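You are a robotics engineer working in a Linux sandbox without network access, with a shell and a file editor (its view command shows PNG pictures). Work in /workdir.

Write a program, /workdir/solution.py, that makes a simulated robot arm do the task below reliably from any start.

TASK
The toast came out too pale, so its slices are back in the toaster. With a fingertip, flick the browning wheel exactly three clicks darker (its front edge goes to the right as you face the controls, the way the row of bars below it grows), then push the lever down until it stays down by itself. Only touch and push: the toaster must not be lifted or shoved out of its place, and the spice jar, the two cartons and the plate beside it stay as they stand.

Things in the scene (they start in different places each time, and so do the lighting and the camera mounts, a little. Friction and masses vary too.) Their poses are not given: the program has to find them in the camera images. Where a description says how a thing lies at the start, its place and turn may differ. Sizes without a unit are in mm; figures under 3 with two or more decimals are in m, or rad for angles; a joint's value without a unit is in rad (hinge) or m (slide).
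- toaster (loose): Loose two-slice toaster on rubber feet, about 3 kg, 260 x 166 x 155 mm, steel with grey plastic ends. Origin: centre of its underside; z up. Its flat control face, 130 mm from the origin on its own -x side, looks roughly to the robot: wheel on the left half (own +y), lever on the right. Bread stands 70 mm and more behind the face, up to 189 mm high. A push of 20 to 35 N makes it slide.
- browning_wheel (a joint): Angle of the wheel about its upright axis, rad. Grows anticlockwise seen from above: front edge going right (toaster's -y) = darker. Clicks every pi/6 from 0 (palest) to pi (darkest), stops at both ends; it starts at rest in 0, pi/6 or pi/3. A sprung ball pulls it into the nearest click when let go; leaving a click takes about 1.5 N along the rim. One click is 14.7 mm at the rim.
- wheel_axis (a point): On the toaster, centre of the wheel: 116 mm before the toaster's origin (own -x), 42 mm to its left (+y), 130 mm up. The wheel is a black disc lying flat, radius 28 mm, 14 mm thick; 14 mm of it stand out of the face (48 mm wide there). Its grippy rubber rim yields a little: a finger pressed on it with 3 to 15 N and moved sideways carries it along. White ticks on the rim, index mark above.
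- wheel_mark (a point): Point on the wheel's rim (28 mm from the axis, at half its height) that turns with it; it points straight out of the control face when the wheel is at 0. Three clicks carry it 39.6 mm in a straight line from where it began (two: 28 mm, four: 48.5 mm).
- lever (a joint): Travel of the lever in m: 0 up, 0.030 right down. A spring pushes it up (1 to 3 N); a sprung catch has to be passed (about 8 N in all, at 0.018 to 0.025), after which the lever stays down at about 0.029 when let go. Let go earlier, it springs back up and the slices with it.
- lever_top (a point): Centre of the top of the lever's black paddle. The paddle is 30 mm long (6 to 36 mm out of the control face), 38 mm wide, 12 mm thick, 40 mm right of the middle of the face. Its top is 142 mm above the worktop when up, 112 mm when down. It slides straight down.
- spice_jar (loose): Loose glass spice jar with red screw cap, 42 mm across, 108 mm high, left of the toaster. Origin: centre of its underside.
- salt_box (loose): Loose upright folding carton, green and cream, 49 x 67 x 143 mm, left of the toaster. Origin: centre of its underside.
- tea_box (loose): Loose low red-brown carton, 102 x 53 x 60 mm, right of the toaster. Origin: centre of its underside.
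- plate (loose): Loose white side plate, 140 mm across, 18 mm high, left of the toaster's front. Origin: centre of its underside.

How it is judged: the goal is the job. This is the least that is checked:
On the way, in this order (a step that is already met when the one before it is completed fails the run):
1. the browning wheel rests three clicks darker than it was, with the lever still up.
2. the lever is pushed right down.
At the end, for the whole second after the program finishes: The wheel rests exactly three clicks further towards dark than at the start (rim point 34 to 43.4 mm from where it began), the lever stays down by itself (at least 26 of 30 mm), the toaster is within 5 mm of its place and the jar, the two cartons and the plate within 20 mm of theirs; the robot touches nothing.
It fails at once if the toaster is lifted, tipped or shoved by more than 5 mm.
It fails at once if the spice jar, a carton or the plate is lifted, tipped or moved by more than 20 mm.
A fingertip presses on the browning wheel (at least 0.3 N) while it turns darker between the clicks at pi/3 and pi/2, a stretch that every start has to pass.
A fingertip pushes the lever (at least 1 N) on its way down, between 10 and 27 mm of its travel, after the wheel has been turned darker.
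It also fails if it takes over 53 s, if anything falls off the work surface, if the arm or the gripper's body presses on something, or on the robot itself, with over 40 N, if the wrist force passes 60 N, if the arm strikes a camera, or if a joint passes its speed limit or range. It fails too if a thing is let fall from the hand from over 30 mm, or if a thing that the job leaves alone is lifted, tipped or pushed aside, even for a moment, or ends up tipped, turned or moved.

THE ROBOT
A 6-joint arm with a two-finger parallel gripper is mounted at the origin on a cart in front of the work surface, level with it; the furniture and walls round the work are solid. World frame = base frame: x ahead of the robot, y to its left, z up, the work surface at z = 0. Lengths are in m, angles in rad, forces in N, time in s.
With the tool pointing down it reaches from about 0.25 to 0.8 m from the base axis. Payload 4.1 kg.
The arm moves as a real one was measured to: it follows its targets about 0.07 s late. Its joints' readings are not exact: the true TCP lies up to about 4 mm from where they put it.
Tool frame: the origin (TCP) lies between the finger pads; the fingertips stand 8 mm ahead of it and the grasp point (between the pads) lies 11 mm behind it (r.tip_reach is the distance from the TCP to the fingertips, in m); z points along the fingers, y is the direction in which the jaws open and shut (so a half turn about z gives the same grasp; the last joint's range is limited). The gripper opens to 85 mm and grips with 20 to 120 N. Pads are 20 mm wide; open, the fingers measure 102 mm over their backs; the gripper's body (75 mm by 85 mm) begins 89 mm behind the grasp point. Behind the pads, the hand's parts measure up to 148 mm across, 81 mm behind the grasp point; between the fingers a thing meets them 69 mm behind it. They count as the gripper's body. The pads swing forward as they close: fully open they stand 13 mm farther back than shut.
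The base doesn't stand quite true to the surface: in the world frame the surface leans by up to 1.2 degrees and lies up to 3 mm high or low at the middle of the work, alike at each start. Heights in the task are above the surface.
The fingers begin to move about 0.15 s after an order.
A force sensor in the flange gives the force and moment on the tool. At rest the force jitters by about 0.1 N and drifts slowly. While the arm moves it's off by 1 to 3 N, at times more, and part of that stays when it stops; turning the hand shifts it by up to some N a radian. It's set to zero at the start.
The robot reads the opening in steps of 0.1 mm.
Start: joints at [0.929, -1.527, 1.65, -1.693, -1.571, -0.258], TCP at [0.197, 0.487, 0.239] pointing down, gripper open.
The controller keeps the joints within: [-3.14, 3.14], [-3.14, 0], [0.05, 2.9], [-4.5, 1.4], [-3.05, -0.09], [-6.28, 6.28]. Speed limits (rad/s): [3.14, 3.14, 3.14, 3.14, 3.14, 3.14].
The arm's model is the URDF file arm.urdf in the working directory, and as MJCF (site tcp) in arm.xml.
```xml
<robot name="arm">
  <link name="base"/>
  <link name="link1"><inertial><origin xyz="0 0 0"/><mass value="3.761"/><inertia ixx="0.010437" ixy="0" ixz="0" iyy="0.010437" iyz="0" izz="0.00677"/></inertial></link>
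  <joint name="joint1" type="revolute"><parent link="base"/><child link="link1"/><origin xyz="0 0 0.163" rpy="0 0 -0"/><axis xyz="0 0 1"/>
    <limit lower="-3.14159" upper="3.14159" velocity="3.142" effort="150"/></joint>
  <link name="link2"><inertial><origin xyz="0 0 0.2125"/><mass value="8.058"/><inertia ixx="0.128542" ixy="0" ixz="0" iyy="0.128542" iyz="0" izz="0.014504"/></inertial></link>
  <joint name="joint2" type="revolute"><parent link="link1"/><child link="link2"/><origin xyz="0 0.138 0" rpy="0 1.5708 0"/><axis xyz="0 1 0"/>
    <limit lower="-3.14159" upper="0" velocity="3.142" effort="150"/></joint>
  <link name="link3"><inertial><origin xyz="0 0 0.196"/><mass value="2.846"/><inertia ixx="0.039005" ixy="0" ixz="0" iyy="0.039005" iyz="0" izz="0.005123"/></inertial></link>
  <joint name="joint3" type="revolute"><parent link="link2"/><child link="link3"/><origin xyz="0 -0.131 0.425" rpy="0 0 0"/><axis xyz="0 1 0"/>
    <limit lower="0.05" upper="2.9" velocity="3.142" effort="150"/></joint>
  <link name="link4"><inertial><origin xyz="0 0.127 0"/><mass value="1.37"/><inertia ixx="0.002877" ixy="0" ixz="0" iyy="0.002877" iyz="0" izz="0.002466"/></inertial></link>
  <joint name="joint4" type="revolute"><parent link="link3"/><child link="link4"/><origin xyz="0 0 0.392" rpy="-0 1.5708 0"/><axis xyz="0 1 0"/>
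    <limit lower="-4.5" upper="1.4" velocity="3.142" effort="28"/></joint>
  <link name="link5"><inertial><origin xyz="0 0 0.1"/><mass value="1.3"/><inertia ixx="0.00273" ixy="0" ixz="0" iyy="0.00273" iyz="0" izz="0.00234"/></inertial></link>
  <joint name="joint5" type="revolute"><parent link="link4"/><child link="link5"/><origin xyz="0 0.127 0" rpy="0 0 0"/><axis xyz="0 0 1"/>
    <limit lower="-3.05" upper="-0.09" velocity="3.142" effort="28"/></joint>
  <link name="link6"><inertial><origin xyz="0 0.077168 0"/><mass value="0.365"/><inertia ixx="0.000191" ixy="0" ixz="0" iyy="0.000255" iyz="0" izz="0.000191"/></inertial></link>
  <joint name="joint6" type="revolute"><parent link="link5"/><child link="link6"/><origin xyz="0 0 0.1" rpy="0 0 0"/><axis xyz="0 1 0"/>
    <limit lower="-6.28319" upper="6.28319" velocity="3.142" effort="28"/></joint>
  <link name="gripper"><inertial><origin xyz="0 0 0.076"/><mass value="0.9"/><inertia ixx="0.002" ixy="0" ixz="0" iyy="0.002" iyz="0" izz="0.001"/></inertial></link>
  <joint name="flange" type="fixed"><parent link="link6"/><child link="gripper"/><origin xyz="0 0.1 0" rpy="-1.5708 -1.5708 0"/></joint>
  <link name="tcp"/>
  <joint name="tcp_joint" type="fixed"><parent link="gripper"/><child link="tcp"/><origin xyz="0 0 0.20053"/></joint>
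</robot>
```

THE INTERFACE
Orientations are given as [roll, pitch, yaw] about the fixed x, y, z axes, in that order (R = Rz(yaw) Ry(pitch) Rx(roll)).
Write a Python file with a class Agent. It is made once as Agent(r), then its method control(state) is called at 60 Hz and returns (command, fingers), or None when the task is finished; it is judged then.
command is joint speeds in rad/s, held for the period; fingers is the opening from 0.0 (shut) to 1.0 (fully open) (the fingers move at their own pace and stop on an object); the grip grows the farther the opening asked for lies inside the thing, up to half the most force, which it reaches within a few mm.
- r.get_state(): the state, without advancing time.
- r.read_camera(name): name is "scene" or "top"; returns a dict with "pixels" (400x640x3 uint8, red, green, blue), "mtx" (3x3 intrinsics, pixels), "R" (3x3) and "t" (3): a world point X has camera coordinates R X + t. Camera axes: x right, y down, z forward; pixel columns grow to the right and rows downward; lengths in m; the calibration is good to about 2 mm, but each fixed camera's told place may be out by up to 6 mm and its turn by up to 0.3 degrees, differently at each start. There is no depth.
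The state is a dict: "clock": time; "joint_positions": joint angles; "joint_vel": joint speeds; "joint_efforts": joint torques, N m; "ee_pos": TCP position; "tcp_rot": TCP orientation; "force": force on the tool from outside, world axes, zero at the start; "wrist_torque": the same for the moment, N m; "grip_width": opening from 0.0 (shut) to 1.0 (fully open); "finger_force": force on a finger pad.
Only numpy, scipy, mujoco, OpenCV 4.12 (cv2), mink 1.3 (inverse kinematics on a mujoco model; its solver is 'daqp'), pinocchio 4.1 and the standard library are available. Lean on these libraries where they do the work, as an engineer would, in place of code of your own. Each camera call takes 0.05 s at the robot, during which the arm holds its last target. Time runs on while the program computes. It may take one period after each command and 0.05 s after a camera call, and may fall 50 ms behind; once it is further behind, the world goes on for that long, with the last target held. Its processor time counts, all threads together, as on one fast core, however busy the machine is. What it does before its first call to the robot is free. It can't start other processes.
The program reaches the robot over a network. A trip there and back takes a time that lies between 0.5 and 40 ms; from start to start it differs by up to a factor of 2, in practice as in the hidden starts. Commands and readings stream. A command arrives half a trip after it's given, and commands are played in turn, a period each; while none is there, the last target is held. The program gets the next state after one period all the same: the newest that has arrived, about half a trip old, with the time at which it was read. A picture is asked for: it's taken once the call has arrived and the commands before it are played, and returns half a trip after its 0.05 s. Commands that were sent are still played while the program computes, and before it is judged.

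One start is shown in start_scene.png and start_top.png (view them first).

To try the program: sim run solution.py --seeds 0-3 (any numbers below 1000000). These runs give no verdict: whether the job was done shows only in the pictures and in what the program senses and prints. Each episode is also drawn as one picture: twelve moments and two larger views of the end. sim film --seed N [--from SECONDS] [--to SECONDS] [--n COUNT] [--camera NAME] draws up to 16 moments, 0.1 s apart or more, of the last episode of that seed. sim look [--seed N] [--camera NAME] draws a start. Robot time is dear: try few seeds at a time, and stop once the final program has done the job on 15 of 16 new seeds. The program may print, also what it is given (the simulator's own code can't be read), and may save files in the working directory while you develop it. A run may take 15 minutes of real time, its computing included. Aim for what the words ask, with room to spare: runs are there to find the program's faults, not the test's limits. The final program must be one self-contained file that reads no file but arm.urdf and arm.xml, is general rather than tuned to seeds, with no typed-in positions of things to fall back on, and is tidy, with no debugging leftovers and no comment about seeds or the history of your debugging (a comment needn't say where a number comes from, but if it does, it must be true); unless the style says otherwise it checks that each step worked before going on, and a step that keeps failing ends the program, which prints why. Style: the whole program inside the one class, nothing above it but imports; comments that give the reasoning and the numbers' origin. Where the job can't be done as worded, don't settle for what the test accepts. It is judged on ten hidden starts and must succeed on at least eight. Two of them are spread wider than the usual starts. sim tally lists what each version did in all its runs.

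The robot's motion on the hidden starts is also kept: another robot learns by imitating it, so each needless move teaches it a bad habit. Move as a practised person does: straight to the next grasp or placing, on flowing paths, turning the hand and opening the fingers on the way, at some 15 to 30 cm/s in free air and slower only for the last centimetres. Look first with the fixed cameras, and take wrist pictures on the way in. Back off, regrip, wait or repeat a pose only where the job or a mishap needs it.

View /workdir/start_scene.png

View /workdir/start_top.png

```bash
cd /workdir; ls -la; cat arm.xml; sim --help; sim run --help; sim look --help; nproc
```

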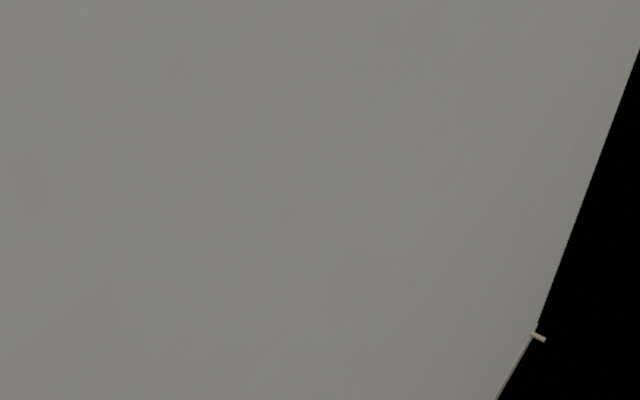

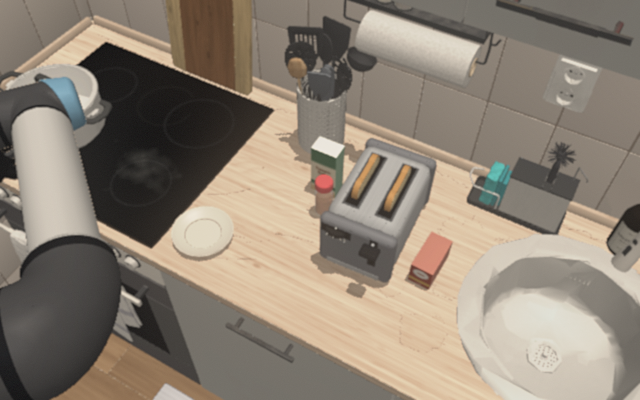

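```text
total 564
drwxr-xr-x  3 agent agent   4096 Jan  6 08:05 .
drwxr-xr-x 23 root  root    4096 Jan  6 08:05 ..
-rw-r--r--  1 agent agent   2854 Jan  1  1970 arm.urdf
-rw-r--r--  1 agent agent   1909 Jan  1  1970 arm.xml
drwxr-xr-x  2 agent agent   4096 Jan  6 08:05 pics
-rw-r--r--  1 agent agent 204983 Jan  1  1970 start_scene.png
-rw-r--r--  1 agent agent 344178 Jan  1  1970 start_top.png
<mujoco model="arm">
  <compiler angle="radian" eulerseq="XYZ"/>
  <worldbody>
    <body name="link1" pos="0 0 0.163" euler="0 0 -0">
      <joint name="joint1" axis="0 0 1" range="-3.14159 3.14159" armature="2.92"/>
      <inertial pos="0 0 0" mass="3.761" fullinertia="0.010437 0.010437 0.00677 0 0 0"/>
      <body name="link2" pos="0 0.138 0" euler="0 1.5708 0">
        <joint name="joint2" axis="0 1 0" range="-3.14159 0" armature="2.92"/>
        <inertial pos="0 0 0.2125" mass="8.058" fullinertia="0.128542 0.128542 0.014504 0 0 0"/>
        <body name="link3" pos="0 -0.131 0.425" euler="0 0 0">
          <joint name="joint3" axis="0 1 0" range="0.05 2.9" armature="2.59"/>
          <inertial pos="0 0 0.196" mass="2.846" fullinertia="0.039005 0.039005 0.005123 0 0 0"/>
          <body name="link4" pos="0 0 0.392" euler="-0 1.5708 0">
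            <joint name="joint4" axis="0 1 0" range="-4.5 1.4" armature="0.303"/>
            <inertial pos="0 0.127 0" mass="1.37" fullinertia="0.002877 0.002877 0.002466 0 0 0"/>
            <body name="link5" pos="0 0.127 0" euler="0 0 0">
              <joint name="joint5" axis="0 0 1" range="-3.05 -0.09" armature="0.298"/>
              <inertial pos="0 0 0.1" mass="1.3" fullinertia="0.00273 0.00273 0.00234 0 0 0"/>
              <body name="link6" pos="0 0 0.1" euler="0 0 0">
                <joint name="joint6" axis="0 1 0" range="-6.28319 6.28319" armature="0.292"/>
                <inertial pos="0 0.077168 0" mass="0.365" fullinertia="0.000191 0.000255 0.000191 0 0 0"/>
                <body name="gripper" pos="0 0.1 0" euler="-1.5708 -1.5708 0">
                  <inertial pos="0 0 0.076" mass="0.9" diaginertia="0.002 0.002 0.001"/>
                  <site name="tcp" pos="0 0 0.20053"/>
                </body>
              </body>
            </body>
          </body>
        </body>
      </body>
    </body>
  </worldbody>
</mujoco>usage: sim [-h] {run,look,film,tally} ...

positional arguments:
  {run,look,film,tally}

options:
  -h, --help            show this help message and exit
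usage: sim run [-h] [--seeds SEEDS] [--film] program

positional arguments:
  program

options:
  -h, --help     show this help message and exit
  --seeds SEEDS
  --film
usage: sim look [-h] [--seed SEED] [--camera CAMERA]

options:
  -h, --help       show this help message and exit
  --seed SEED
  --camera CAMERA
4
```

```bash
cd /workdir; for s in 0 1 2 3 4 5; do sim look --seed $s; done; ls pics
```

```text
picture: /workdir/pics/look_1.png
picture: /workdir/pics/look_2.png
picture: /workdir/pics/look_3.png
picture: /workdir/pics/look_4.png
picture: /workdir/pics/look_5.png
picture: /workdir/pics/look_6.png
look_1.png
look_2.png
look_3.png
look_4.png
look_5.png
look_6.png
```

View /workdir/pics/look_1.png

View /workdir/pics/look_2.png

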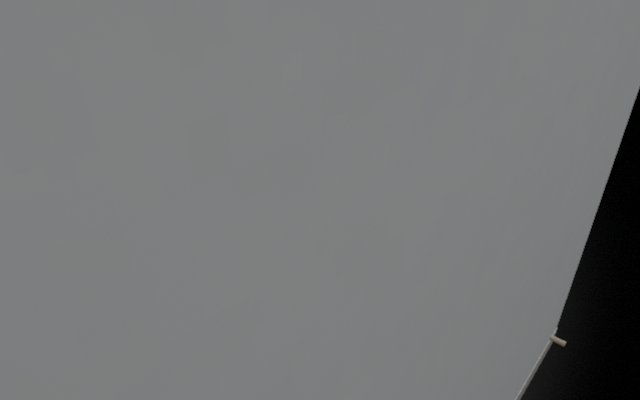

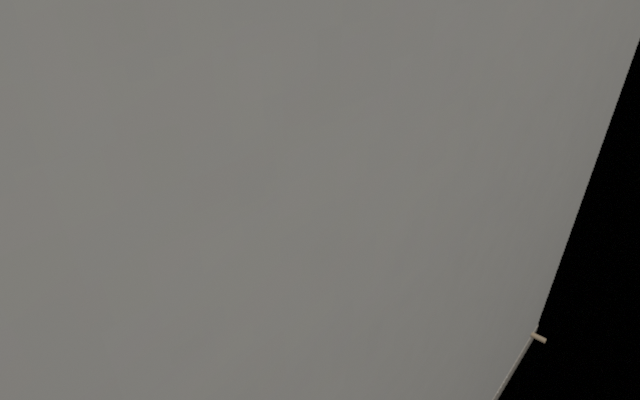

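```bash
cd /workdir; mkdir -p data; cat > grab.py <<'E'
import numpy as np, pickle, time, os
class Agent:
    def __init__(s, r):
        s.r=r
    def control(s, st):
        d={n:s.r.read_camera(n) for n in ("top","scene")}
        d['top2']=s.r.read_camera('top')
        d['st']=st
        n=len(os.listdir('data'))
        pickle.dump(d,open('data/g%02d.pkl'%n,'wb'))
        print(n, s.r.tip_reach, [a for a in dir(s.r) if a[0]!='_'])
        if n==0: print(st)
        for k in ("top","scene"):
            c=d[k]; print(k,np.round(c['mtx'],1).tolist(), np.round(-c['R'].T@c['t'],3), np.round(c['R'][2],3))
        return None
E
sim run grab.py --seeds 0-11
```

```text
seed 0: ran (1.46 s)
  peaks (forces smoothed over 0.04 s; joint_speed as a share of its limit): {'wrist_N': 0.02, 'joint_speed': 0.0}
  printed:
    3 0.008 ['MotionError', 'get_state', 'read_camera', 'tip_reach']
    top [[621.2, 0.0, 318.0], [0.0, 621.2, 204.2], [0.0, 0.0, 1.0]] [-0.097 -0.314  1.143] [ 0.541  0.29  -0.789]
    scene [[433.0, 0.0, 312.9], [0.0, 433.0, 199.0], [0.0, 0.0, 1.0]] [ 1.267 -0.674  0.651] [-0.606  0.635 -0.479]
seed 1: ran (1.46 s)
  peaks (forces smoothed over 0.04 s; joint_speed as a share of its limit): {'wrist_N': 0.02, 'joint_speed': 0.0}
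  printed:
    1 0.008 ['MotionError', 'get_state', 'read_camera', 'tip_reach']
    top [[621.2, 0.0, 318.0], [0.0, 621.2, 204.2], [0.0, 0.0, 1.0]] [-0.098 -0.325  1.139] [ 0.523  0.29  -0.801]
    scene [[433.0, 0.0, 312.9], [0.0, 433.0, 199.0], [0.0, 0.0, 1.0]] [ 1.284 -0.656  0.654] [-0.587  0.641 -0.495]
seed 2: ran (1.46 s)
  peaks (forces smoothed over 0.04 s; joint_speed as a share of its limit): {'wrist_N': 0.02, 'joint_speed': 0.0}
  printed:
    0 0.008 ['MotionError', 'get_state', 'read_camera', 'tip_reach']
    {'clock': 0.0, 'joint_positions': array([ 0.928908, -1.527096,  1.649604, -1.6932  , -1.5708  , -0.258096]), 'joint_vel': array([-0.00083532, -0.00122106,  0.001523  ,  0.00132861,  0.00173432,
           -0.00225284]), 'joint_efforts': array([-3.22327824e-01, -2.46049094e+01, -2.29901522e+01, -2.53364116e+00,
           -2.00347520e-02, -3.03527949e-03]), 'ee_pos': array([0.19657451, 0.48679496, 0.23915472]), 'tcp_rot': array([-3.14156958e+00,  1.01808801e-04,  1.18700400e+00]), 'force': array([0., 0., 0.]), 'wrist_torque': array([-8.60620722e-05,  8.14463503e-04,  6.14181595e-04]), 'finger_force': 0.0, 'grip_width': 0.9995901639344263}
    top [[621.2, 0.0, 318.0], [0.0, 621.2, 204.2], [0.0, 0.0, 1.0]] [-0.111 -0.332  1.168] [ 0.531  0.292 -0.796]
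    scene [[433.0, 0.0, 312.9], [0.0, 433.0, 199.0], [0.0, 0.0, 1.0]] [ 1.263 -0.675  0.66 ] [-0.595  0.632 -0.497]
seed 3: ran (1.46 s)
  peaks (forces smoothed over 0.04 s; joint_speed as a share of its limit): {'wrist_N': 0.02, 'joint_speed': 0.0}
  printed:
    2 0.008 ['MotionError', 'get_state', 'read_camera', 'tip_reach']
    top [[621.2, 0.0, 318.0], [0.0, 621.2, 204.2], [0.0, 0.0, 1.0]] [-0.096 -0.333  1.163] [ 0.523  0.298 -0.798]
    scene [[433.0, 0.0, 312.9], [0.0, 433.0, 199.0], [0.0, 0.0, 1.0]] [ 1.273 -0.663  0.664] [-0.596  0.638 -0.488]
seed 4: ran (1.46 s)
  peaks (forces smoothed over 0.04 s; joint_speed as a share of its limit): {'wrist_N': 0.02, 'joint_speed': 0.0}
  printed:
    4 0.008 ['MotionError', 'get_state', 'read_camera', 'tip_reach']
    top [[621.2, 0.0, 318.0], [0.0, 621.2, 204.2], [0.0, 0.0, 1.0]] [-0.095 -0.327  1.135] [ 0.543  0.282 -0.791]
    scene [[433.0, 0.0, 312.9], [0.0, 433.0, 199.0], [0.0, 0.0, 1.0]] [ 1.279 -0.652  0.676] [-0.596  0.619 -0.512]
seed 5: ran (1.46 s)
  peaks (forces smoothed over 0.04 s; joint_speed as a share of its limit): {'wrist_N': 0.02, 'joint_speed': 0.0}
  printed:
    5 0.008 ['MotionError', 'get_state', 'read_camera', 'tip_reach']
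    top [[621.2, 0.0, 318.0], [0.0, 621.2, 204.2], [0.0, 0.0, 1.0]] [-0.121 -0.326  1.166] [ 0.544  0.285 -0.789]
    scene [[433.0, 0.0, 312.9], [0.0, 433.0, 199.0], [0.0, 0.0, 1.0]] [ 1.274 -0.647  0.652] [-0.594  0.645 -0.481]
seed 6: ran (1.46 s)
  peaks (forces smoothed over 0.04 s; joint_speed as a share of its limit): {'wrist_N': 0.02, 'joint_speed': 0.0}
  printed:
    7 0.008 ['MotionError', 'get_state', 'read_camera', 'tip_reach']
    top [[621.2, 0.0, 318.0], [0.0, 621.2, 204.2], [0.0, 0.0, 1.0]] [-0.113 -0.345  1.167] [ 0.523  0.293 -0.8  ]
    scene [[433.0, 0.0, 312.9], [0.0, 433.0, 199.0], [0.0, 0.0, 1.0]] [ 1.285 -0.646  0.676] [-0.6    0.627 -0.497]
seed 7: ran (1.46 s)
  peaks (forces smoothed over 0.04 s; joint_speed as a share of its limit): {'wrist_N': 0.02, 'joint_speed': 0.0}
  printed:
    6 0.008 ['MotionError', 'get_state', 'read_camera', 'tip_reach']
    top [[621.2, 0.0, 318.0], [0.0, 621.2, 204.2], [0.0, 0.0, 1.0]] [-0.096 -0.316  1.135] [ 0.535  0.276 -0.798]
    scene [[433.0, 0.0, 312.9], [0.0, 433.0, 199.0], [0.0, 0.0, 1.0]] [ 1.254 -0.668  0.648] [-0.59   0.65  -0.479]
seed 8: ran (1.46 s)
  peaks (forces smoothed over 0.04 s; joint_speed as a share of its limit): {'wrist_N': 0.02, 'joint_speed': 0.0}
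  printed:
    8 0.008 ['MotionError', 'get_state', 'read_camera', 'tip_reach']
    top [[621.2, 0.0, 318.0], [0.0, 621.2, 204.2], [0.0, 0.0, 1.0]] [-0.122 -0.32   1.158] [ 0.548  0.276 -0.79 ]
    scene [[433.0, 0.0, 312.9], [0.0, 433.0, 199.0], [0.0, 0.0, 1.0]] [ 1.253 -0.655  0.672] [-0.574  0.642 -0.508]
seed 9: ran (1.46 s)
  peaks (forces smoothed over 0.04 s; joint_speed as a share of its limit): {'wrist_N': 0.02, 'joint_speed': 0.0}
  printed:
    9 0.008 ['MotionError', 'get_state', 'read_camera', 'tip_reach']
    top [[621.2, 0.0, 318.0], [0.0, 621.2, 204.2], [0.0, 0.0, 1.0]] [-0.123 -0.331  1.163] [ 0.544  0.302 -0.783]
    scene [[433.0, 0.0, 312.9], [0.0, 433.0, 199.0], [0.0, 0.0, 1.0]] [ 1.264 -0.642  0.652] [-0.623  0.619 -0.479]
seed 10: ran (1.46 s)
  peaks (forces smoothed over 0.04 s; joint_speed as a share of its limit): {'wrist_N': 0.02, 'joint_speed': 0.0}
  printed:
    10 0.008 ['MotionError', 'get_state', 'read_camera', 'tip_reach']
    top [[621.2, 0.0, 318.0], [0.0, 621.2, 204.2], [0.0, 0.0, 1.0]] [-0.108 -0.33   1.169] [ 0.536  0.279 -0.796]
    scene [[433.0, 0.0, 312.9], [0.0, 433.0, 199.0], [0.0, 0.0, 1.0]] [ 1.254 -0.653  0.65 ] [-0.581  0.643 -0.499]
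seed 11: ran (1.46 s)
  peaks (forces smoothed over 0.04 s; joint_speed as a share of its limit): {'wrist_N': 0.02, 'joint_speed': 0.0}
  printed:
    11 0.008 ['MotionError', 'get_state', 'read_camera', 'tip_reach']
    top [[621.2, 0.0, 318.0], [0.0, 621.2, 204.2], [0.0, 0.0, 1.0]] [-0.12  -0.328  1.137] [ 0.549  0.29  -0.784]
    scene [[433.0, 0.0, 312.9], [0.0, 433.0, 199.0], [0.0, 0.0, 1.0]] [ 1.255 -0.651  0.672] [-0.588  0.636 -0.5  ]
12 run
```

```bash
cd /workdir; cat > m.py <<'E'
import pickle,cv2,numpy as np,glob
D=[pickle.load(open(f,'rb')) for f in sorted(glob.glob('data/g*.pkl'))]
ims=[cv2.resize(d['top']['pixels'][90:340,240:520,::-1],None,fx=1.6,fy=1.6,interpolation=cv2.INTER_CUBIC) for d in D]
cv2.imwrite('a.png',np.vstack([np.hstack(ims[i:i+4]) for i in (0,4,8)]))
cv2.imwrite('b.png',cv2.resize(D[0]['top']['pixels'][120:310,280:480,::-1],None,fx=6,fy=6,interpolation=cv2.INTER_CUBIC))
print(np.std(D[0]['top']['pixels'].astype(float)-D[0]['top2']['pixels']))
E
python3 m.py
```

View /workdir/a.png

View /workdir/b.png

```text
1.1748126242689325
```

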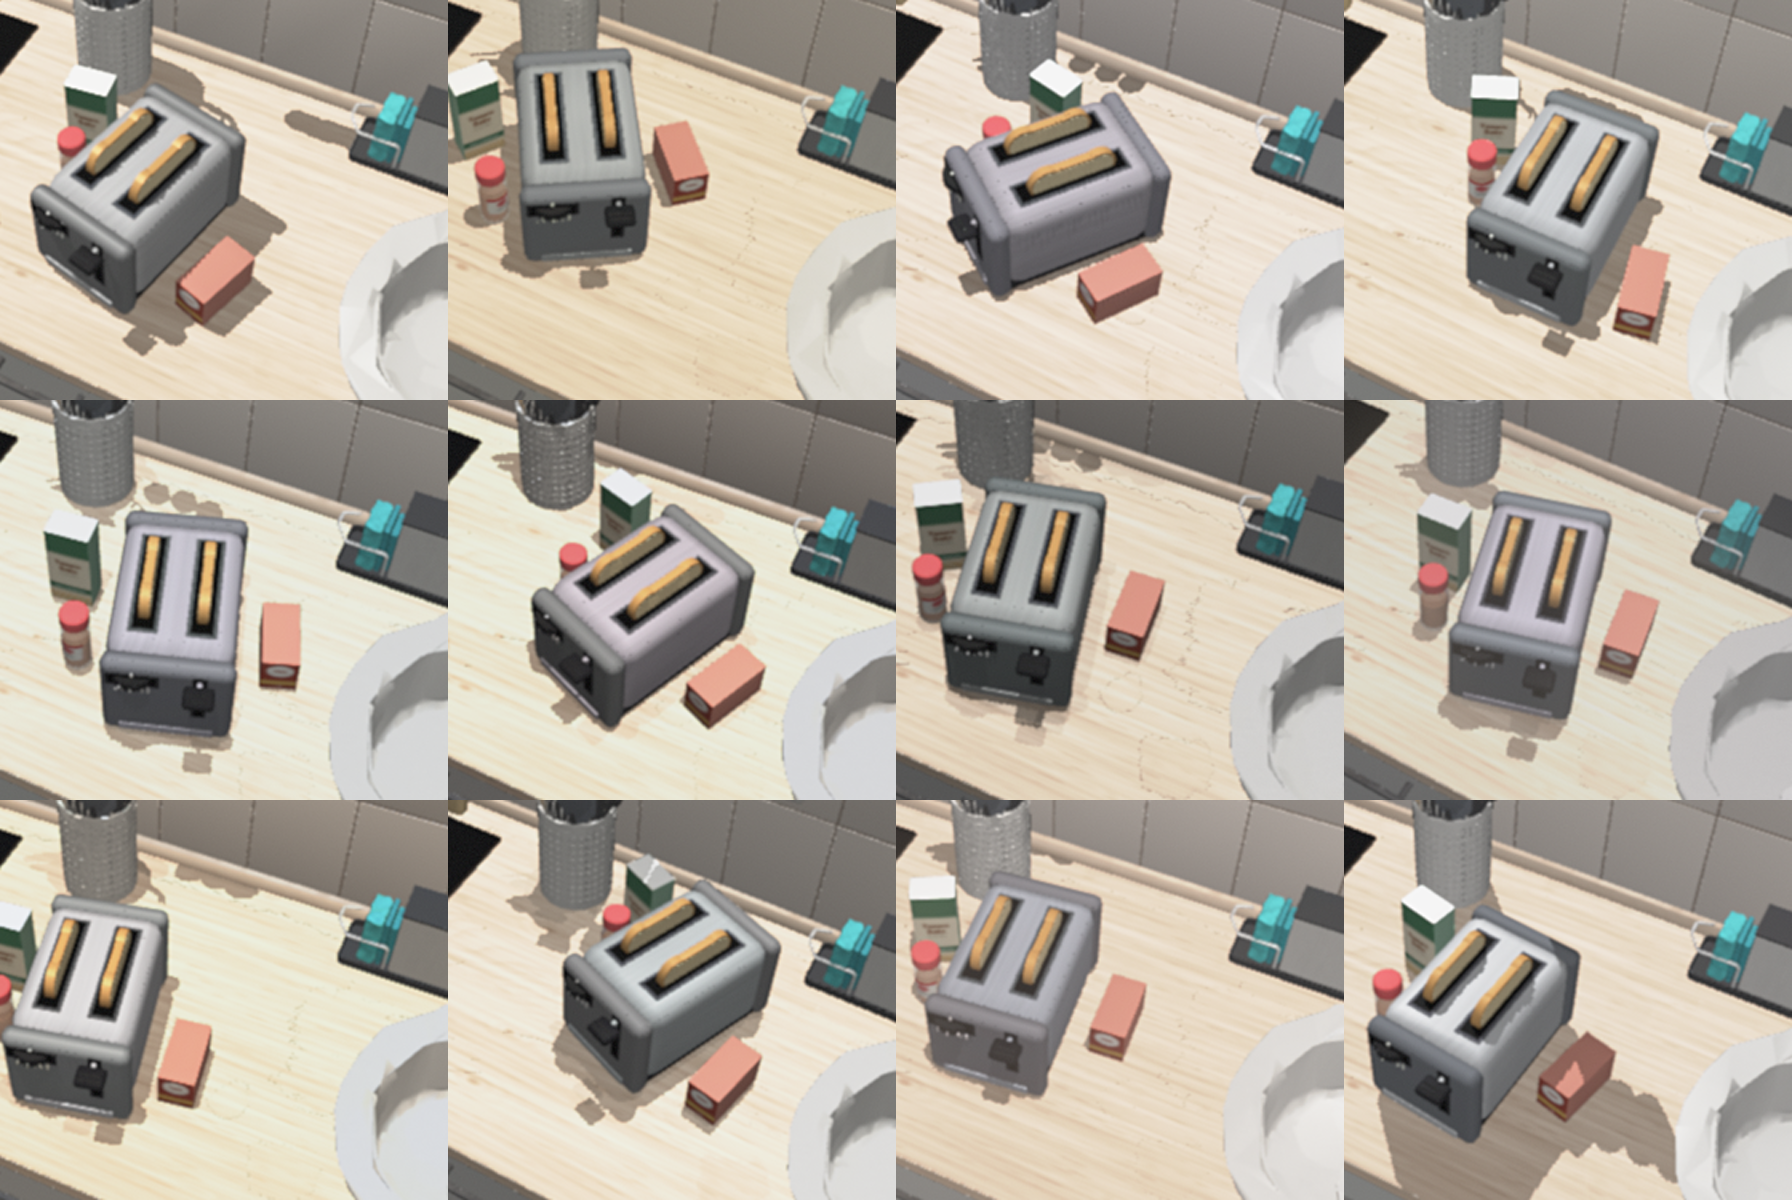

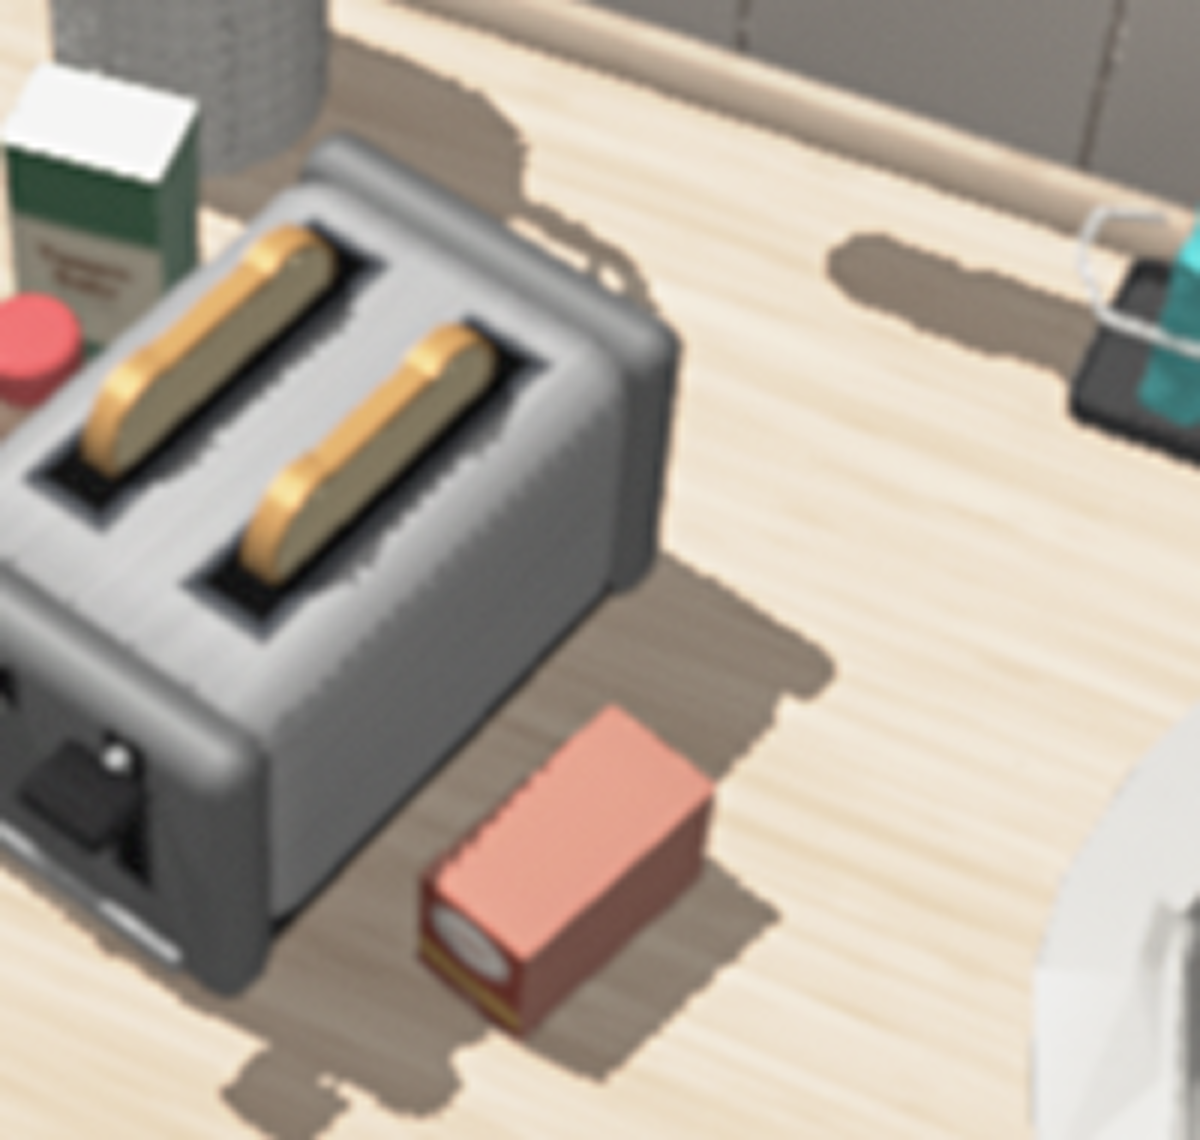

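```bash
cd /workdir; cat > m2.py <<'E'
import pickle,cv2,numpy as np,glob
from scipy.spatial.transform import Rotation as Ro
D=[pickle.load(open(f,'rb')) for f in sorted(glob.glob('data/g*.pkl'))]
def proj(c,X):
    p=(X@c['R'].T+c['t'])@c['mtx'].T
    return p[...,:2]/p[...,2:]
def samp(c,X,im=None):
    uv=proj(c,X).astype(np.float32)
    return cv2.remap(c['pixels'] if im is None else im,uv[...,0],uv[...,1],cv2.INTER_CUBIC)
if __name__=="__main__":
    xs=np.arange(0.85,0.35,-.001); ys=np.arange(.25,-.25,-.001)
    X=np.stack(np.broadcast_arrays(xs[:,None],ys[None],.155),-1)
    ims=[samp(d['top'],X)[...,::-1] for d in D]
    cv2.imwrite('a.png',np.vstack([np.hstack(ims[i:i+4]) for i in (0,4,8)]))
    ims=[cv2.resize(D[i]['top']['pixels'][y:y+160,x:x+130,::-1],None,fx=7,fy=7,interpolation=cv2.INTER_CUBIC) for i,x,y in ((1,260,110),(4,285,150))]
    cv2.imwrite('b.png',np.hstack(ims))
E
python3 m2.py
```

View /workdir/a.png

View /workdir/b.png

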